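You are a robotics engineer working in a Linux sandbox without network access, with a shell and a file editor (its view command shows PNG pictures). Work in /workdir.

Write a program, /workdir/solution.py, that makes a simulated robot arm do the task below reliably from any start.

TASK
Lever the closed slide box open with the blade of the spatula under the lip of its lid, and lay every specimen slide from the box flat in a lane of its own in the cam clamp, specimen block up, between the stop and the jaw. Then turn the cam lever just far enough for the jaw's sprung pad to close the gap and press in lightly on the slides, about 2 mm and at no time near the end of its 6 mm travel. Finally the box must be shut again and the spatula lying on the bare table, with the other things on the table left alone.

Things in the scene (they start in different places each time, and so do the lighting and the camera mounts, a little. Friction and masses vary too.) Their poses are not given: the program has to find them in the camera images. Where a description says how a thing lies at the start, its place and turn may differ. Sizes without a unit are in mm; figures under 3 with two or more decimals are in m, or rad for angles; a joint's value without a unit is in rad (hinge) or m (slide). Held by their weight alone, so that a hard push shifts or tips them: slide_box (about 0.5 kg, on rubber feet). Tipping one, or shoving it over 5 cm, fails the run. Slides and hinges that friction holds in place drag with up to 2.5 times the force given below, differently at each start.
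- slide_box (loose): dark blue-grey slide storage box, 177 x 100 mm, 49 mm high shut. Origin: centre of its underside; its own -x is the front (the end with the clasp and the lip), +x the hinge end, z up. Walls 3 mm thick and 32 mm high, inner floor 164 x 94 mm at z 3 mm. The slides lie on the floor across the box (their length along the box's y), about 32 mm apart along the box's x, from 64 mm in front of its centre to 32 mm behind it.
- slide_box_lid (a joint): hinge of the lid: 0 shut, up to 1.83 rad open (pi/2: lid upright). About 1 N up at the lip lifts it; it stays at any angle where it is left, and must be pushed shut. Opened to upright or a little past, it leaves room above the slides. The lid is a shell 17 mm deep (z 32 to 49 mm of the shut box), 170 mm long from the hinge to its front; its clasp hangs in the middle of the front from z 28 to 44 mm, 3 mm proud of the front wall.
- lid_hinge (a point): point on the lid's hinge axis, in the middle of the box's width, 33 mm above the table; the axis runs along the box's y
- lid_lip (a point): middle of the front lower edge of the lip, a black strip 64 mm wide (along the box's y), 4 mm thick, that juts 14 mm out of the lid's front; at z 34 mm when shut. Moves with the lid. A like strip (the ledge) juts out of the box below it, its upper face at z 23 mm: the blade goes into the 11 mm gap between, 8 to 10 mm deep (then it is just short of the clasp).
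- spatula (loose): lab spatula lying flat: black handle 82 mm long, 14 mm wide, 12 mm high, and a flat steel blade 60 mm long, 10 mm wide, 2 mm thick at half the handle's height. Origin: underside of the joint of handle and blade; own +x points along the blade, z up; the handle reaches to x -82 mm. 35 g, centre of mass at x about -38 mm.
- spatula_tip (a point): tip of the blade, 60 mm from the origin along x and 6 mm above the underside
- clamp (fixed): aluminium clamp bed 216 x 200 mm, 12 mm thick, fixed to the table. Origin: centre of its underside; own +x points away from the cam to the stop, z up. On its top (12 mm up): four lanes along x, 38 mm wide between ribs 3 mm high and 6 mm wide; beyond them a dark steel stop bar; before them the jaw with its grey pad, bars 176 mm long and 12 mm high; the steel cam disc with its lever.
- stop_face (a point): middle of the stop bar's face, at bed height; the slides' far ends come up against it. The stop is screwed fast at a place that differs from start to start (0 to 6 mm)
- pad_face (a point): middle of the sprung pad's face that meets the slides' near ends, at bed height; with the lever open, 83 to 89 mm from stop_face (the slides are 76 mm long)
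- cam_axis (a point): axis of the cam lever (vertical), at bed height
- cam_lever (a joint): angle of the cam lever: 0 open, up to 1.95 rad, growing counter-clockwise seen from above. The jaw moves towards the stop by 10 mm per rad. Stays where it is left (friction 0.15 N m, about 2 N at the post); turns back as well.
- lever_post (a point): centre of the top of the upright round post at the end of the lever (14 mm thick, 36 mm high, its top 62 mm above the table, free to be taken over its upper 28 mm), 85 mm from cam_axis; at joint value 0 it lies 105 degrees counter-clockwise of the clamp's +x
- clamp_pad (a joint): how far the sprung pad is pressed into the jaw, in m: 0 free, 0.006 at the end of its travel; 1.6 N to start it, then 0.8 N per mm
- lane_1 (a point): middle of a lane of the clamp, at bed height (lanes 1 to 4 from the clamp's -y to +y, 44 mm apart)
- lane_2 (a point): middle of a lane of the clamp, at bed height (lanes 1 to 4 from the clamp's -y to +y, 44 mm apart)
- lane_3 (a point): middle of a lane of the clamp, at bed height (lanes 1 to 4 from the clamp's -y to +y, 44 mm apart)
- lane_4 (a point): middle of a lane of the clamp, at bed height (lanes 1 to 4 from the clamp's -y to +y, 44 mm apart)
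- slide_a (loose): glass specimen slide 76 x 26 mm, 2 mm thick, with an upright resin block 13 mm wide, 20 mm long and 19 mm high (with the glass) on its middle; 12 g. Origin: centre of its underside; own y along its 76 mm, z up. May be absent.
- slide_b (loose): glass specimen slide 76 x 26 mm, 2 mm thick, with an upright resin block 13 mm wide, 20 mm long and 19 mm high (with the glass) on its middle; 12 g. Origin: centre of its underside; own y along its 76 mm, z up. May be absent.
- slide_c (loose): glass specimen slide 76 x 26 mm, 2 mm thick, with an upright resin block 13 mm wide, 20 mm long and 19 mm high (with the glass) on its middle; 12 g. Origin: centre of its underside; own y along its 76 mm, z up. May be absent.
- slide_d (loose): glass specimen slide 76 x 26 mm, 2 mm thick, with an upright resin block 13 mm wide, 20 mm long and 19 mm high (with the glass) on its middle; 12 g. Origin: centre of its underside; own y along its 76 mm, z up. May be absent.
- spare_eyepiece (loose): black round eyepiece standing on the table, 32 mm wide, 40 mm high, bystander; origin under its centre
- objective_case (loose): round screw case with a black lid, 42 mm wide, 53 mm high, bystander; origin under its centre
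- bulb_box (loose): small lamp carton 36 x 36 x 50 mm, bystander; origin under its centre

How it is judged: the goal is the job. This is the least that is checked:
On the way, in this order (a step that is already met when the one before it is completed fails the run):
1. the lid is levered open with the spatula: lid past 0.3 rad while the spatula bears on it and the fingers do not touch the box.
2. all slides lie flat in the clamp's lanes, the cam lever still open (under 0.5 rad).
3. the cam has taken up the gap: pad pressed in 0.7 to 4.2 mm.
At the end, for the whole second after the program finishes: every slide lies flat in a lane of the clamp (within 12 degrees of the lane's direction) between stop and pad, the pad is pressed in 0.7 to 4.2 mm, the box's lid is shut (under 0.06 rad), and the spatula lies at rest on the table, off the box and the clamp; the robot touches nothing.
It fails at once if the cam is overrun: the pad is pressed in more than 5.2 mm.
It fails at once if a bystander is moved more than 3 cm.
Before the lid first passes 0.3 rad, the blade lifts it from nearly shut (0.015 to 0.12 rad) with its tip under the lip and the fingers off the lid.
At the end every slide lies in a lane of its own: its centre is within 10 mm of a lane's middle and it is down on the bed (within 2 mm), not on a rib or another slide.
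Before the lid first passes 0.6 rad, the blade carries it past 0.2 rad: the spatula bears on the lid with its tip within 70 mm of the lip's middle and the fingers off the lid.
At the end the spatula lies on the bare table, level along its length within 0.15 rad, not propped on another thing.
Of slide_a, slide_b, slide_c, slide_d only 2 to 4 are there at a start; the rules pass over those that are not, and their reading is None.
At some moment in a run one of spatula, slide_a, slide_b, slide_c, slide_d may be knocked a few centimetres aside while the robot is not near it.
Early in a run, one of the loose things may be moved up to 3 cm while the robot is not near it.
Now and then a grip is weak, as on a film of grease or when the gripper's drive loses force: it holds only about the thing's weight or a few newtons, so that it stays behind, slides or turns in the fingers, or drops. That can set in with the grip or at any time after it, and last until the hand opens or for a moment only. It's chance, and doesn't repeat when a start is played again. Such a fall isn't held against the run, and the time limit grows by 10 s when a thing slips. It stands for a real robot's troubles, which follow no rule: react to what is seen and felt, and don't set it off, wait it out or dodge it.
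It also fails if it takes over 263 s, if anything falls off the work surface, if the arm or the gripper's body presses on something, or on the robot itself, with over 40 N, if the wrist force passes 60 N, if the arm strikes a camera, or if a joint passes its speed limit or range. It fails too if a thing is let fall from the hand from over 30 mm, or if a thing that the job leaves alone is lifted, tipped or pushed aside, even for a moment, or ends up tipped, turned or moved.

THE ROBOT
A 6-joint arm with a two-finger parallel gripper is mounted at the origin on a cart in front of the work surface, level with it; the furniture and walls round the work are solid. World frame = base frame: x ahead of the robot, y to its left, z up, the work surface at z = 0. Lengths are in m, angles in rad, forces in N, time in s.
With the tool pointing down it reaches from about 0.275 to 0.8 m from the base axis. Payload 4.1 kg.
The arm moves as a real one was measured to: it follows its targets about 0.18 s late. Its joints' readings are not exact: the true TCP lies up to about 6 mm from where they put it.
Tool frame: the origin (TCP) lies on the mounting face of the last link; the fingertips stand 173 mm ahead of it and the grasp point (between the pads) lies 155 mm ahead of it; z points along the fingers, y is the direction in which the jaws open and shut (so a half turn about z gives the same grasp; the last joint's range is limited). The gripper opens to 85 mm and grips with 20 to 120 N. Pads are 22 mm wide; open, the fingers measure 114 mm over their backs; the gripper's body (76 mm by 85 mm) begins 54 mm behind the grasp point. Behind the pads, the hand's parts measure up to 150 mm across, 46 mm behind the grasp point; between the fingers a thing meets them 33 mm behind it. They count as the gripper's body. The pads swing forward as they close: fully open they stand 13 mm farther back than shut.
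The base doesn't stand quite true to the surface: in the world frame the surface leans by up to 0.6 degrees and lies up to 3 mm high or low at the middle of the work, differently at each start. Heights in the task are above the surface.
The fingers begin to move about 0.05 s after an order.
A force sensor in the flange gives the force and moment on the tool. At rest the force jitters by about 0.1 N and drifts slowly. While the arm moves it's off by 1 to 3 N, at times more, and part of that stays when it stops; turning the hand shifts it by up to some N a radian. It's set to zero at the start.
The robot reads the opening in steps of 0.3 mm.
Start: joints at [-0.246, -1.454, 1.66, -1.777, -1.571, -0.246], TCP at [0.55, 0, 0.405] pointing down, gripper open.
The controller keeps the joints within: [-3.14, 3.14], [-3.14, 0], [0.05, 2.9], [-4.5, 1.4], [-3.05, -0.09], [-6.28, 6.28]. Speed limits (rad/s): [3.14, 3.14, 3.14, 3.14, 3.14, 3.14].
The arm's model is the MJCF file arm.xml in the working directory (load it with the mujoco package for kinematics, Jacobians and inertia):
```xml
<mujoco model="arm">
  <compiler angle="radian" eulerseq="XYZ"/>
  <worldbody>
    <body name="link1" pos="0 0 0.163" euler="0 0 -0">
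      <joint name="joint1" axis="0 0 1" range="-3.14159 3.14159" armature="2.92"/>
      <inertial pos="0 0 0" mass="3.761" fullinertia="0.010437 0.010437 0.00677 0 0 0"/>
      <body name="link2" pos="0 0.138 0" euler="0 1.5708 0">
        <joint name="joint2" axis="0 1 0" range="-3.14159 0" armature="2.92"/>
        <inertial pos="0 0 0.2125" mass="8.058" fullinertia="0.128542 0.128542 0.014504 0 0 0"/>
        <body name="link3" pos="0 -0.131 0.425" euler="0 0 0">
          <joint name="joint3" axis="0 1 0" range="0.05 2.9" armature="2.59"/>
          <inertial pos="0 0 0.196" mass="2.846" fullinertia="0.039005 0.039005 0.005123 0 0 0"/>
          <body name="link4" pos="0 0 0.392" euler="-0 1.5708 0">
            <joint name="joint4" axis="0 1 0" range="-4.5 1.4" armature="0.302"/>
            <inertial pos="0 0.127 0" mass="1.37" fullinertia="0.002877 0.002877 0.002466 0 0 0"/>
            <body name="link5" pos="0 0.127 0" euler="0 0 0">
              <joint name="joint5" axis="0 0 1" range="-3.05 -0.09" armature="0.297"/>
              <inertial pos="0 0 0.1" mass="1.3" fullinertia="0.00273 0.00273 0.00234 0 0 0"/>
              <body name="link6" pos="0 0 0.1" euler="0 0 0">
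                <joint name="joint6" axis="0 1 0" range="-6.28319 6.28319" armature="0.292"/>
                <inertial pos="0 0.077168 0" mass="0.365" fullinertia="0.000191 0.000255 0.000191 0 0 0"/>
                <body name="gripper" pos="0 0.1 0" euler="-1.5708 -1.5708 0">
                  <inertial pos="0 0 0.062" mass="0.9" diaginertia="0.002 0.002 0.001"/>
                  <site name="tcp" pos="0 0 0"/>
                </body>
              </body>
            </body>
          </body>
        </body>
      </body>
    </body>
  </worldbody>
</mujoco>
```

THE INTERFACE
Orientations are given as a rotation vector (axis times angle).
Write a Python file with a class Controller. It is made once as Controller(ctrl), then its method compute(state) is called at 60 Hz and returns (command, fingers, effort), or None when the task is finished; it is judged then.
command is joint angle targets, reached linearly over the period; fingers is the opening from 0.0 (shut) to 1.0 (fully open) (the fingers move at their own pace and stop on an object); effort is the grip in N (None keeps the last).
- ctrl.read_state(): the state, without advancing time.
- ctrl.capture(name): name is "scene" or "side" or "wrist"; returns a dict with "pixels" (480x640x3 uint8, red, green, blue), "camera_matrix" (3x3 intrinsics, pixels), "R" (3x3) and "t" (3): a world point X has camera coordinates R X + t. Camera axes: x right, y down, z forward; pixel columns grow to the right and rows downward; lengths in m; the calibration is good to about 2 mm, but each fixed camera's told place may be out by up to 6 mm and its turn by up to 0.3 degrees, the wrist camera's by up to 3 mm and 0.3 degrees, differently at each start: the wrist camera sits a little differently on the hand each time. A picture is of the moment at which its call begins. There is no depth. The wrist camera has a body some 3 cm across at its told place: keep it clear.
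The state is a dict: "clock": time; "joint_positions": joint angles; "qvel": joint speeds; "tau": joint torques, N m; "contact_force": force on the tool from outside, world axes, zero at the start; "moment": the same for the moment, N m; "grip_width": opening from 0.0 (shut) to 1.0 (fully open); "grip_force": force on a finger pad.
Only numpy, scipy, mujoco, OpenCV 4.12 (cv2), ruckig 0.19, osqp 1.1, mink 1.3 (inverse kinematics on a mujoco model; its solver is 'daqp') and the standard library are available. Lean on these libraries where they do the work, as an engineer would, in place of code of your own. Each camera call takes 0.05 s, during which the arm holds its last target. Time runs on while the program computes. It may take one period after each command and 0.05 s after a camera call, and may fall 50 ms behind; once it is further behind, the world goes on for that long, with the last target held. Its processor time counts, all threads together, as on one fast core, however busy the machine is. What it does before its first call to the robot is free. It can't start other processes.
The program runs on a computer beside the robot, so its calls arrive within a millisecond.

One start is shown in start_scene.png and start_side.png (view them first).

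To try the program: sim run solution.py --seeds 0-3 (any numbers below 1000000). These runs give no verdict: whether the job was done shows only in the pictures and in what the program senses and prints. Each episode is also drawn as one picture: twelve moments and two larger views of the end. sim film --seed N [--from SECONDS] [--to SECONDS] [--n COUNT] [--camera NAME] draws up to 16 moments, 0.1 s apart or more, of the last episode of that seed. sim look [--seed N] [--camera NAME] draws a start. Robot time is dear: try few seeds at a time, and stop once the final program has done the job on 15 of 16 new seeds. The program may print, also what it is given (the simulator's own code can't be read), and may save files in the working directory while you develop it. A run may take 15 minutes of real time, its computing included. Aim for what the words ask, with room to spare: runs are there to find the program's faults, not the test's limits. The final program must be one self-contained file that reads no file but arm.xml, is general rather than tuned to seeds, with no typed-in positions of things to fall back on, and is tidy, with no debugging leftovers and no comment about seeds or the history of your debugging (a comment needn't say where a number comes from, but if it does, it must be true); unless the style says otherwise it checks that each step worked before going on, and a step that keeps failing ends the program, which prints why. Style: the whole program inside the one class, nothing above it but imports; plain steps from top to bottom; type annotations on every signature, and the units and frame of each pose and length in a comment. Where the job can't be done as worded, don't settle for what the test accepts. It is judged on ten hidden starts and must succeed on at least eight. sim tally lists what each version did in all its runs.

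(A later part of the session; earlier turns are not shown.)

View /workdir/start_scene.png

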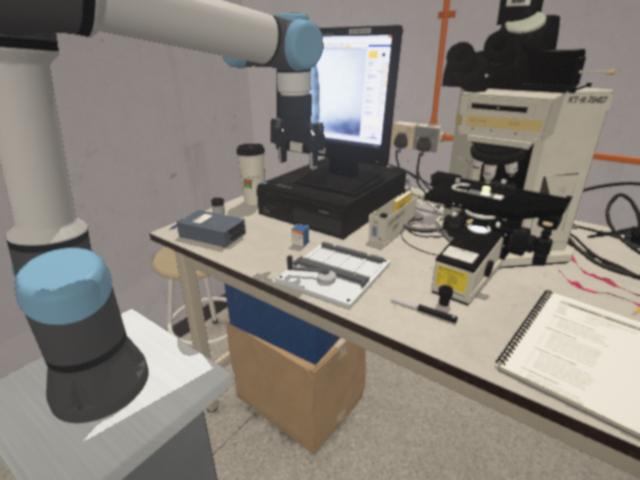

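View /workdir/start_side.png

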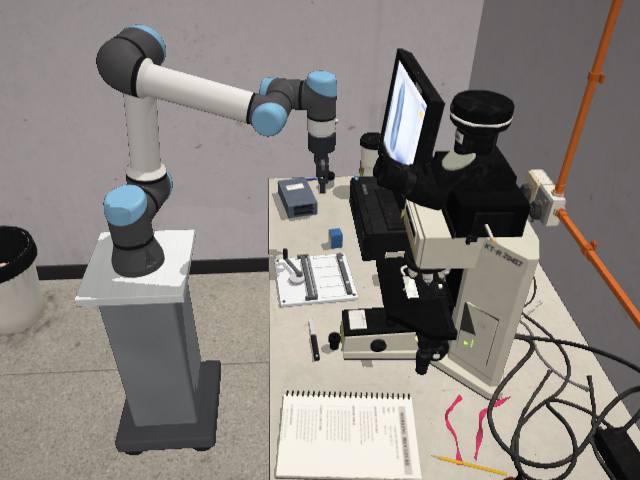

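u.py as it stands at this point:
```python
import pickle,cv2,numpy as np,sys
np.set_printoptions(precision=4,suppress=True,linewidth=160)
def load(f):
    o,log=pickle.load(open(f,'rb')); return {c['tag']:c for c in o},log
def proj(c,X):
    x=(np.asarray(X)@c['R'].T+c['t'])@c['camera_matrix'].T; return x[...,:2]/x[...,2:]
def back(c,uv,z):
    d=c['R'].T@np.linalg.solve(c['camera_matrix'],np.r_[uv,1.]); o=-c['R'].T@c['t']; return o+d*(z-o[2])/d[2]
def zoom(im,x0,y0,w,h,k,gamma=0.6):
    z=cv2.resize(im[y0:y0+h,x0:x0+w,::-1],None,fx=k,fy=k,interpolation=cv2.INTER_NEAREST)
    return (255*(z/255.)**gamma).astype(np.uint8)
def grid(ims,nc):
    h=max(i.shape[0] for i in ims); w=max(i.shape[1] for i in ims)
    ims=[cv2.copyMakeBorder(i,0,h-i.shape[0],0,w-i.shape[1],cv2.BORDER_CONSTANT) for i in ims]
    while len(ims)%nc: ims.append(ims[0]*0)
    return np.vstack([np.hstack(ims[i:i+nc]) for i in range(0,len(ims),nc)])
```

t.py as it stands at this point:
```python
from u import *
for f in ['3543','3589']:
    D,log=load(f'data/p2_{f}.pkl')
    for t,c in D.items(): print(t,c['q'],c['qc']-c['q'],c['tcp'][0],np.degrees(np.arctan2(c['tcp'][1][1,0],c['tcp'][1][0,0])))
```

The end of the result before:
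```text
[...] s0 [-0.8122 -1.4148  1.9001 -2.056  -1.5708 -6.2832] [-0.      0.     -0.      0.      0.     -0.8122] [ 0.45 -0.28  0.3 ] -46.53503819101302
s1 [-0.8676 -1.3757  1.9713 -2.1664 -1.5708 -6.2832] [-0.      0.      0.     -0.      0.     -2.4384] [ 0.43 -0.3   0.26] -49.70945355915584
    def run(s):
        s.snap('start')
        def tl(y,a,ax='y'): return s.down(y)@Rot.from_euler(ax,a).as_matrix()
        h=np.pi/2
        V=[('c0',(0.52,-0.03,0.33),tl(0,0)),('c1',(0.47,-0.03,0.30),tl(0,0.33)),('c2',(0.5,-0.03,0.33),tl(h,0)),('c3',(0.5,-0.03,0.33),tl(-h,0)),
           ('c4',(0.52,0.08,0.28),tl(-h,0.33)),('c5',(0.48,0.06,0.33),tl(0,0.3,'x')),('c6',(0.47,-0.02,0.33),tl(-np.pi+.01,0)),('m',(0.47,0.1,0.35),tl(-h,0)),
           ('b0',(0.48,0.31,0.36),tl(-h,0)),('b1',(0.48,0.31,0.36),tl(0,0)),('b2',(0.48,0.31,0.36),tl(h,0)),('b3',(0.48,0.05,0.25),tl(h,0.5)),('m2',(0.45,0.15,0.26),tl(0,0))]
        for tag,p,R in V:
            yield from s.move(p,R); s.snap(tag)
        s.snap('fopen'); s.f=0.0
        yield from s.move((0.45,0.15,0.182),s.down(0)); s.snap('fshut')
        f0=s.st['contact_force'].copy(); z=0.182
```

```bash
cd /workdir; cat >> u.py <<'E'
def ortho(c,x,y,yaw,z,hw,hh,res):
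    """image columns = own x, rows = -own y"""
    ca,sa=np.cos(yaw),np.sin(yaw)
    A=np.array([[ca*res,sa*res,x-hw*ca-hh*sa],[sa*res,-ca*res,y-hw*sa+hh*ca],[0,0,z]])
    H=c['camera_matrix']@(c['R']@A+np.outer(c['t'],[0,0,1]))
    return cv2.warpPerspective(c['pixels'],H,(int(2*hw/res),int(2*hh/res)),flags=cv2.WARP_INVERSE_MAP|cv2.INTER_CUBIC)
def ruled(im,hw,hh,res,step=0.01):
    im=np.ascontiguousarray(im[...,::-1]); o=im.copy()
    for k in range(-30,31):
        u=int(round((hw+k*step)/res)); v=int(round((hh-k*step)/res))
        cv2.line(o,(u,0),(u,5000),(0,0,255),1); cv2.line(o,(0,v),(5000,v),(0,0,255),1)
        cv2.putText(im,str(int(k*step*1000)),(u,12),0,.4,(255,0,0)); cv2.putText(im,str(int(k*step*1000)),(0,v),0,.4,(255,0,0))
    return cv2.addWeighted(im,.8,o,.2,0)
E
cat > t.py <<'E'
from u import *
D,log=load('data/p2_3543.pkl'); c=D['start']
S=np.array([back(c,uv,.018) for uv in [(281,113),(505,80),(507,300),(319,326)]]); print(S,S.mean(0)); d=S[1]-S[2]; yaw=np.arctan2(d[1],d[0]); print(yaw)
m=S.mean(0)
cv2.imwrite('a.png',grid([ruled(ortho(D[t],m[0],m[1],yaw,z,.12,.11,.00025),.12,.11,.00025) for t,z in [('c0',.028),('c2',.028),('c6',.028),('c0',.016)]],2))
E
python3 t.py
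```

View /workdir/a.png

```text
[[ 0.6178  0.0229  0.018 ]
 [ 0.6428 -0.155   0.018 ]
 [ 0.4493 -0.1828  0.018 ]
 [ 0.4216 -0.0063  0.018 ]] [ 0.5329 -0.0803  0.018 ]
0.14254009132043602
```

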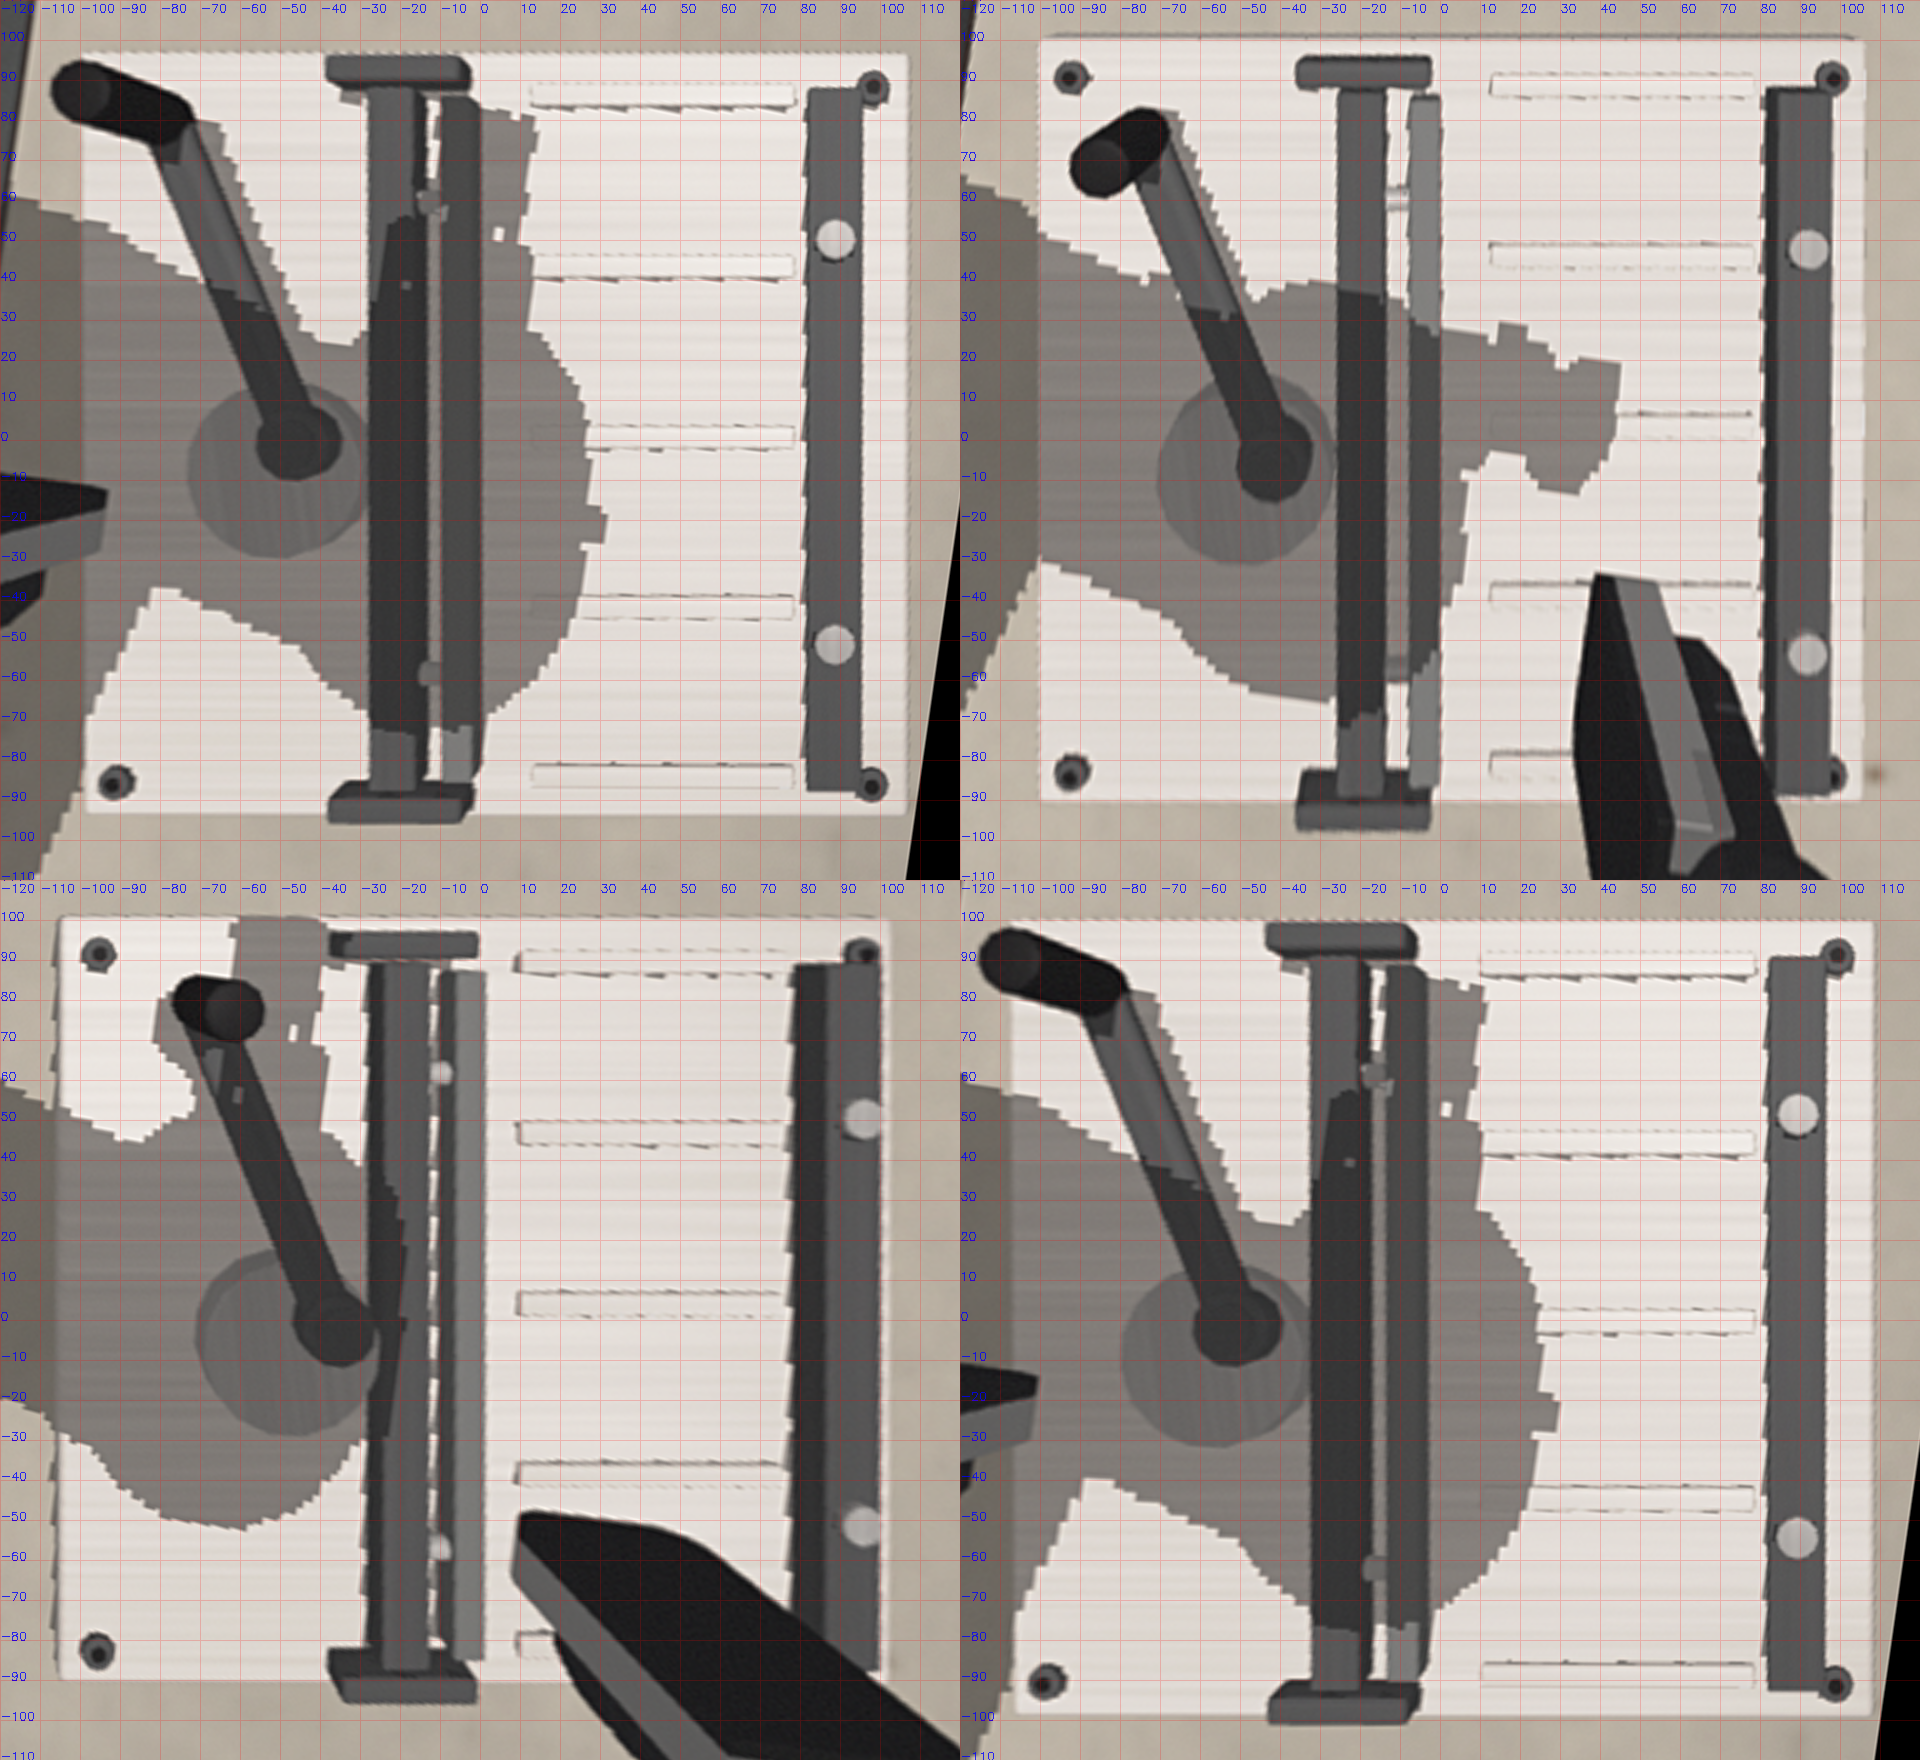

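```bash
cd /workdir; cat > t.py <<'E'
from u import *
D,log=load('data/p2_3543.pkl'); c=D['b1']
P=np.array([back(c,np.array(uv)*1920/1568-[1280,960],.053) for uv in [(1215,861),(1429,907),(1396,1020),(1201,984)]]); m=P.mean(0); d=P[0]+P[3]-P[1]-P[2]; yaw=np.arctan2(d[1],d[0]); print(m,yaw)
ims=[ruled(ortho(D[t],m[0],m[1],yaw,z,.12,.065,.00025),.12,.065,.00025) for t,z in [('b0',.053),('b1',.053),('b0',.042),('m',.042)]]
c=D['s1']; P=np.array([back(c,np.array(uv)*1920/1568-[640,2400],.016) for uv in [(871,2009),(808,2130)]]); d=P[1]-P[0]; yaw=np.arctan2(d[1],d[0]); m=P[1]; print(m,yaw)
ims+=[ruled(ortho(D[t],m[0],m[1],yaw,z,.12,.03,.00025),.12,.03,.00025) for t,z in [('s0',.016),('s1',.016)]]
cv2.imwrite('a.png',(255*(grid(ims,2)/255)**.7).astype(np.uint8))
E
python3 t.py
```

View /workdir/a.png

```text
[0.4957 0.296  0.053 ] 1.369250367972353
[ 0.4267 -0.3374  0.016 ] 1.81916516534361
```

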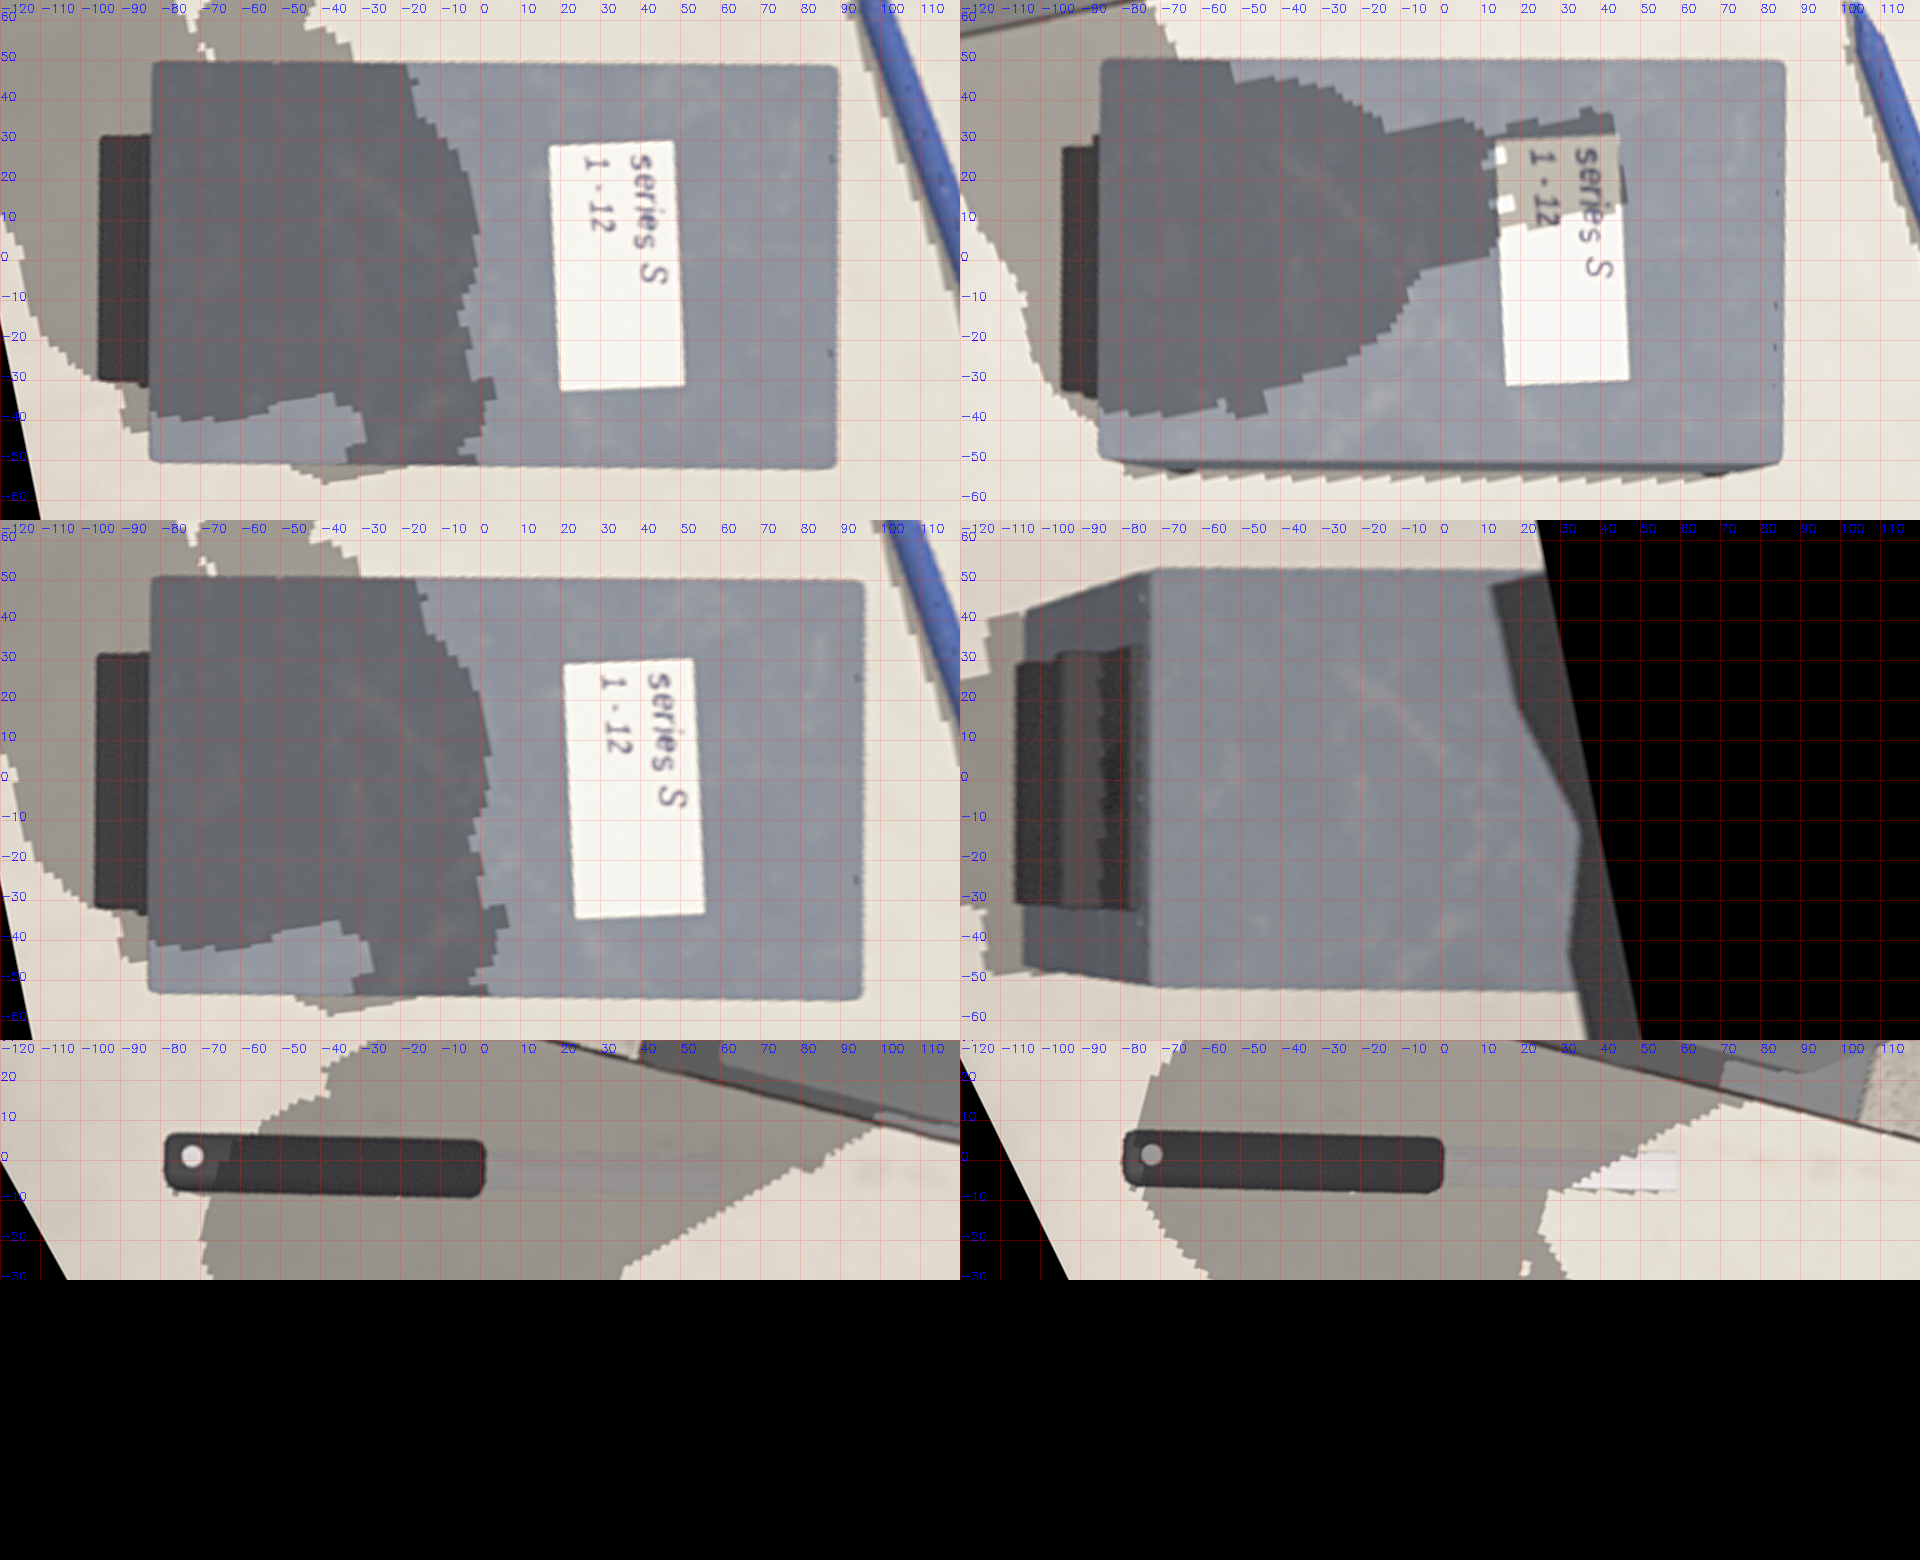

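```bash
cd /workdir; cat > bun.py <<'E'
from u import *
import mujoco, itertools
from scipy.spatial.transform import Rotation as Rot
from scipy.optimize import least_squares
m=mujoco.MjModel.from_xml_path('arm.xml'); dd=mujoco.MjData(m)
def fk(q):
    dd.qpos[:]=q; mujoco.mj_kinematics(m,dd); return dd.site_xpos[0].copy(), dd.site_xmat[0].reshape(3,3).copy()
SG=np.array(list(itertools.product((-1,1),repeat=3)),float)
def cub(x0,x1,y0,y1,z0,z1,b=0):
    c=np.array([x0+x1,y0+y1,z0+z1])/2; h=np.abs([x1-x0,y1-y0,z1-z0])/2
    if b==0: return c+SG*h
    return np.vstack([c+SG*(h-b*(1-np.eye(3)[i]*1)*.6) for i in range(3)])
def cyl(x,y,r,z0,z1,n=12):
    a=np.arange(n)*2*np.pi/n
    return np.vstack([np.c_[x+r*np.cos(a),y+r*np.sin(a),np.full(n,z)] for z in {z0,z1}]) if 0 else np.vstack([np.c_[x+r*np.cos(a),y+r*np.sin(a),np.full(n,z)] for z in (z0,z1)])
def edges(img,uvs,signs,reach,mask,step=4):
    hulls=[cv2.convexHull(u.astype(np.float32),returnPoints=False).ravel() for u in uvs]
    A=[];B=[];T=[];S=[];O=[];off=0
    for k,(u,h) in enumerate(zip(uvs,hulls)):
        if signs[k]:
          for a,b in zip(h,np.roll(h,-1)):
            L=np.linalg.norm(u[a]-u[b])
            if L<1.5 or L>2000: continue
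            n=max(1,int(L/step)); t=(np.arange(n)+.5)/n
            A+=[a+off]*n;B+=[b+off]*n;T+=list(t);S+=[signs[k]]*n;O+=[k]*n
        off+=len(u)
    A,B,T,S,O=map(np.array,(A,B,T,S,O)); U=np.vstack(uvs)
    p=U[A]*(1-T[:,None])+U[B]*T[:,None]; d=U[B]-U[A]; d/=np.linalg.norm(d,axis=1)[:,None]; n=np.c_[d[:,1],-d[:,0]]
    ok=(p[:,0]>4)&(p[:,0]<635)&(p[:,1]>4)&(p[:,1]<475)
    pi=np.clip(p,0,[639,479]).astype(int); ok&=mask[pi[:,1],pi[:,0]]>0
    for k,(u,h) in enumerate(zip(uvs,hulls)):
        if signs[k]<0: continue
        e=np.roll(u[h],-1,0)-u[h]; nn=np.c_[e[:,1],-e[:,0]]/(np.linalg.norm(e,axis=1)[:,None]+1e-9)
        ins=((p+1.5*n)@nn.T-(nn*u[h]).sum(1)).max(1)<0.5
        ok&=~(ins&(O!=k)&(S>0))
    A,B,T,S,O,p,n=[v[ok] for v in (A,B,T,S,O,p,n)]
    if len(A)==0: return None
    s=np.arange(-reach-1,reach+1.01,.5); q=(p[:,None]+s[None,:,None]*n[:,None]).astype(np.float32)
    pr=cv2.remap(img,q[...,0],q[...,1],cv2.INTER_CUBIC,borderMode=cv2.BORDER_REPLICATE)
    g=(pr[:,2:]-pr[:,:-2])*S[:,None]; rel=g/(pr[:,2:]+pr[:,:-2]+20)
    pk=(g[:,1:-1]>=g[:,2:])&(g[:,1:-1]>g[:,:-2]); sc=np.where(pk,rel[:,1:-1],0)*np.exp(-.5*(s[2:-2]/reach)**2)
    j=sc.argmax(1); i=np.arange(len(j)); good=sc[i,j]>.03
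    a,b,c=g[i,j],g[i,j+1],g[i,j+2]; ds=s[j+2]+.25*(a-c)/np.minimum(a-2*b+c,-1e-6)
    return [v[good] for v in (A,B,T,n,p+ds[:,None]*n,O)]
MASK=np.ones((480,640),np.uint8)
cv2.fillPoly(MASK,[np.array([[0,400],[120,318],[178,318],[178,455],[350,455],[395,410],[395,318],[450,318],[640,440],[640,480],[0,480]])],0)
def gray(c): return cv2.GaussianBlur(c['pixels'][...,0].astype(np.float32),(0,0),.7)
G0=dict(sx=98,sy=90,sr=4,sz=14,padx=-1,padw=8,pady=86,jawx=-15,jaww=12,jawy=88,stw=14,ky=51,kz=27,kr=5,kx=7,gx0=-37,gx1=-2,gy0=89,gy1=96,gz=26,camx=-45,postz=26,levw=6,levz0=24,levz1=30,hubr=9,hubz=35,
        lx=31,ly=0,lw=15.5,lh=31,la=45,lipx=-99,lidl=85,lidw=50,bev=1,top=24)
def clamp(g,stop,lev):
    B=[]
    for a in(-1,1):
        for b in(-1,1): B.append((cyl(a*g['sx'],b*g['sy'],g['sr'],12,g['sz']),1))
        B.append((cyl(stop+g['kx'],a*g['ky'],g['kr'],g['kz']-.01,g['kz']),-1))
        B.append((cub(g['gx0'],g['gx1'],a*g['gy0'],a*g['gy1'],12,g['gz'],g['bev']),1))
    t=g['top']
    B+=[(cub(g['padx']-g['padw'],g['padx'],-g['pady'],g['pady'],12,t,g['bev']),1),(cub(g['jawx']-g['jaww'],g['jawx'],-g['jawy'],g['jawy'],12,t,g['bev']),1),(cub(stop,stop+g['stw'],-88,88,12,t,g['bev']),1)]
    a=np.radians(105)+lev; R=Rot.from_euler('z',a).as_matrix()
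    for v in (cyl(85,0,7,g['postz'],62),cub(0,85,-g['levw'],g['levw'],g['levz0'],g['levz1']),cyl(0,0,g['hubr'],24,g['hubz'])): B.append((v@R.T+[g['camx'],0,0],1))
    return B
def box(g):
    R=Rot.from_euler('z',g['la']/1000).as_matrix()
    return [(cub(-g['lidl'],g['lidl'],-g['lidw'],g['lidw'],1,49,1),1),(cub(g['lipx'],-85,-32,32,34,38),1),(cub(g['lipx'],-85,-32,32,19,23),1),(cub(-g['lw'],g['lw'],-g['lh'],g['lh'],49,49)@R.T+[g['lx'],g['ly'],0],-1)]
def place(B,p): 
    R=(Rot.from_rotvec([p[4],p[5],0])*Rot.from_euler('z',p[3])).as_matrix(); return [(v/1000@R.T+p[:3],s) for v,s in B]
if __name__=='__main__':
    seeds=['3543','3589','3632']; VV=[]
    px={'3543':([(281,113),(505,80),(507,300),(319,326)],[0.4957,0.296,1.369]),
        '3589':([(326,89),(553,98),(503,315),(314,304)],None),'3632':([(318,106),(540,93),(518,310),(328,320)],None)}
    X=[]
    for k,f in enumerate(seeds):
        D1,_=load(f'data/p1_{f}.pkl'); D2,_=load(f'data/p2_{f}.pkl')
        S=np.array([back(D2['start'],uv,.016) for uv in px[f][0]]); d=S[1]-S[2]+S[0]-S[3]
        c=D2['b1']; im=cv2.GaussianBlur(c['pixels'].astype(np.float32),(0,0),1); mk=((im[...,2]>im[...,0]*1.02)&(im[...,0]>35)).astype(np.uint8); mk[345:]=0
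        mk=cv2.morphologyEx(mk,cv2.MORPH_OPEN,np.ones((15,15))); cs=max(cv2.findContours(mk,0,1)[0],key=cv2.contourArea)[:,0]
        (bx,by),(w,h),a=cv2.minAreaRect(np.array([back(c,u,.05)[:2] for u in cs],np.float32)*1000); a=np.radians(a+(90 if w<h else 0))%np.pi; print(bx,by,w,h,a)
        X.append(np.r_[np.zeros(6),np.zeros(6),S.mean(0)[:2],.002,np.arctan2(d[1],d[0]),0,0,bx/1000,by/1000,.002,a,0,0,.085,0])
        for c in [D1[t] for t in('clamp','clamp2','clamp3')]+[D2[t] for t in ('start','c0','c1','c2','c3','c4','c6')]: VV.append((k,0,c,gray(c)))
        for c in [D1[t] for t in('box','box2','box3','box4')]+[D2[t] for t in ('b0','b1','b2','c5','m','b3')]: VV.append((k,1,c,gray(c)))
    c=D2['start']; p,R=c['tcp']; cp=R.T@(-c['R'].T@c['t']-p); cR=R.T@c['R'].T
    keys=list(G0); N=26
    x=np.r_[np.concatenate(X),[G0[k]/1000 for k in keys]]; x0=x.copy()
    sg=np.r_[np.tile(np.r_[[.002]*3,[.003]*3,[.003]*6,[1]*4,.01,.01,[1]*4,.01,.01,.01,.1],3),[.003]*len(keys)]; sg[3*N+keys.index('la')]=.05
    def uvs(x,V):
        k,o,c,_=V; s=x[k*N:k*N+N]; g=dict(zip(keys,x[3*N:]*1000))
        p,R=fk(c['q']+s[6:12]); C=p+R@(cp+s[:3]); Rc=(R@Rot.from_rotvec(s[3:6]).as_matrix()@cR).T
        B=place(clamp(g,s[24]*1000,s[25]),s[12:18]) if o==0 else place(box(g),s[18:24])
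        cc=dict(R=Rc,t=-Rc@C,camera_matrix=c['camera_matrix']); return [proj(cc,v) for v,_ in B],[s for _,s in B]
    for it,reach in enumerate([10,8,6,5,4,3,3,2,2,2,2]):
        H=np.diag(1/sg**2); b=(x0-x)/sg**2; rs=[]
        if it<4: H[3*N:,3*N:]*=1e5; b[3*N:]*=1e5
        for V in VV:
            u,s=uvs(x,V); E=edges(V[3],u,s,reach,MASK)
            if E is None: continue
            A,B,T,n,tg,O=E
            def res(x): U=np.vstack(uvs(x,V)[0]); return ((U[A]*(1-T[:,None])+U[B]*T[:,None]-tg)*n).sum(1)
            r=res(x); idx=list(range(V[0]*N,V[0]*N+N))+list(range(3*N,len(x))); J=np.zeros((len(r),len(x)))
            for i in idx: e=x.copy(); e[i]+=1e-5; J[:,i]=(res(e)-r)/1e-5
            w=1/(1+(r/(reach/5))**2)/1.0; H+=J.T@(J*w[:,None]); b-=J.T@(w*r); rs+=list(r)
        x+=np.linalg.solve(H,b); print(reach,len(rs),np.median(np.abs(rs)))
    sd=np.sqrt(np.diag(np.linalg.inv(H)))
    for k in range(3):
        s=x[k*N:k*N+N]; print('mount',s[:6]*1000,'+-',sd[k*N:k*N+6]*1000,'\n joints',s[6:12]*1000,'\n clamp',s[12:18],'box',s[18:24],s[24:])
        D2,_=load(f'data/p2_{seeds[k]}.pkl'); print(' touch true tcp',fk(D2['touch']['q']+s[6:12])[0])
    print({k:round(float(v)*1000,2) for k,v in zip(keys,x[3*N:])})
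    pickle.dump((x,keys,cp,cR),open('data/bun.pkl','wb'))
    ims=[]
    for V in [VV[i] for i in (1,5,6,14,28,37)]:
        im=zoom(V[2]['pixels'],0,0,640,400,1.5,.8)
        for u in uvs(x,V)[0]: cv2.polylines(im,[(cv2.convexHull(((u+.5)*1.5-.5).astype(np.float32))*16).astype(np.int32)],1,(0,0,255),1,cv2.LINE_AA,4)
        ims.append(im)
    cv2.imwrite('a.png',grid(ims,2))
E
time python3 bun.py
```

View /workdir/a.png

```text
496.21734619140625 295.2137756347656 174.27455139160156 104.1462631225586 1.3631589776652338
594.9232788085938 132.64865112304688 58.420738220214844 36.95619583129883 1.54405845576661
501.2633361816406 303.617431640625 171.12718200683594 100.8365478515625 1.5172040714406325
10 20243 2.189952372072312
8 20365 0.64262880138779
6 20196 0.4139965089193986
5 20034 0.36508598838863315
4 19811 0.3389348617738406
3 20222 0.21323560861758833
3 20407 0.19616398501366702
2 20192 0.18469309823425045
2 20219 0.17655789355810475
2 20207 0.17218235495455447
2 20206 0.1691782956045003
mount [ 1.1093 -1.7967  1.7713 -4.3113  1.1447  1.952 ] +- [0.0968 0.1992 0.1449 0.3141 0.3246 2.1248] 
 joints [-0.0045 -4.2511  6.2121 -0.8222 -2.3002  1.5734] 
 clamp [ 0.5318 -0.0795  0.0031  0.1378  0.0048 -0.0014] box [ 0.4958  0.2952  0.0048  1.3579  0.0083 -0.0017] [0.0811 0.1298]
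 touch true tcp [0.4476 0.1497 0.1776]
mount [ 0.7209  1.5165  1.7882 -1.4767  0.7002  2.1669] +- [0.1451 0.2176 0.2064 0.4211 0.499  2.1603] 
 joints [-0.0009 -0.3297  5.316  -2.2615 -2.6857  2.4257] 
 clamp [ 0.5356 -0.1013 -0.0007 -0.0744  0.0003  0.0102] box [ 0.5967  0.1291 -0.0006  1.566  -0.0078 -0.002 ] [0.0836 0.1468]
 touch true tcp [0.4481 0.1497 0.1732]
mount [ 2.0347 -0.5109  0.8233  2.4329 -0.3434  0.4544] +- [0.1056 0.2076 0.1552 0.3526 0.3524 2.1277] 
 joints [-0.0035 -2.97    5.7569 -1.3715 -2.6009  0.2839] 
 clamp [ 0.5276 -0.1005 -0.0009  0.0514  0.0059 -0.0037] box [ 0.501   0.3038  0.0014  1.5155  0.0096 -0.0013] [0.0857 0.0039]
 touch true tcp [0.4478 0.1497 0.1741]
{'sx': 97.97, 'sy': 90.04, 'sr': 4.37, 'sz': 13.96, 'padx': -2.48, 'padw': 7.92, 'pady': 86.18, 'jawx': -16.47, 'jaww': 12.02, 'jawy': 88.19, 'stw': 14.15, 'ky': 50.04, 'kz': 26.17, 'kr': 4.84, 'kx': 7.16, 'gx0': -38.7, 'gx1': -4.82, 'gy0': 89.13, 'gy1': 95.96, 'gz': 24.83, 'camx': -42.73, 'postz': 28.34, 'levw': 5.88, 'levz0': 27.46, 'levz1': 30.19, 'hubr': 8.81, 'hubz': 33.55, 'lx': 30.3, 'ly': 0.06, 'lw': 15.26, 'lh': 30.31, 'la': 51.95, 'lipx': -98.64, 'lidl': 84.99, 'lidw': 49.97, 'bev': 1.73, 'top': 23.64}

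real	0m18.825s
user	1m10.769s
sys	0m0.216s
```

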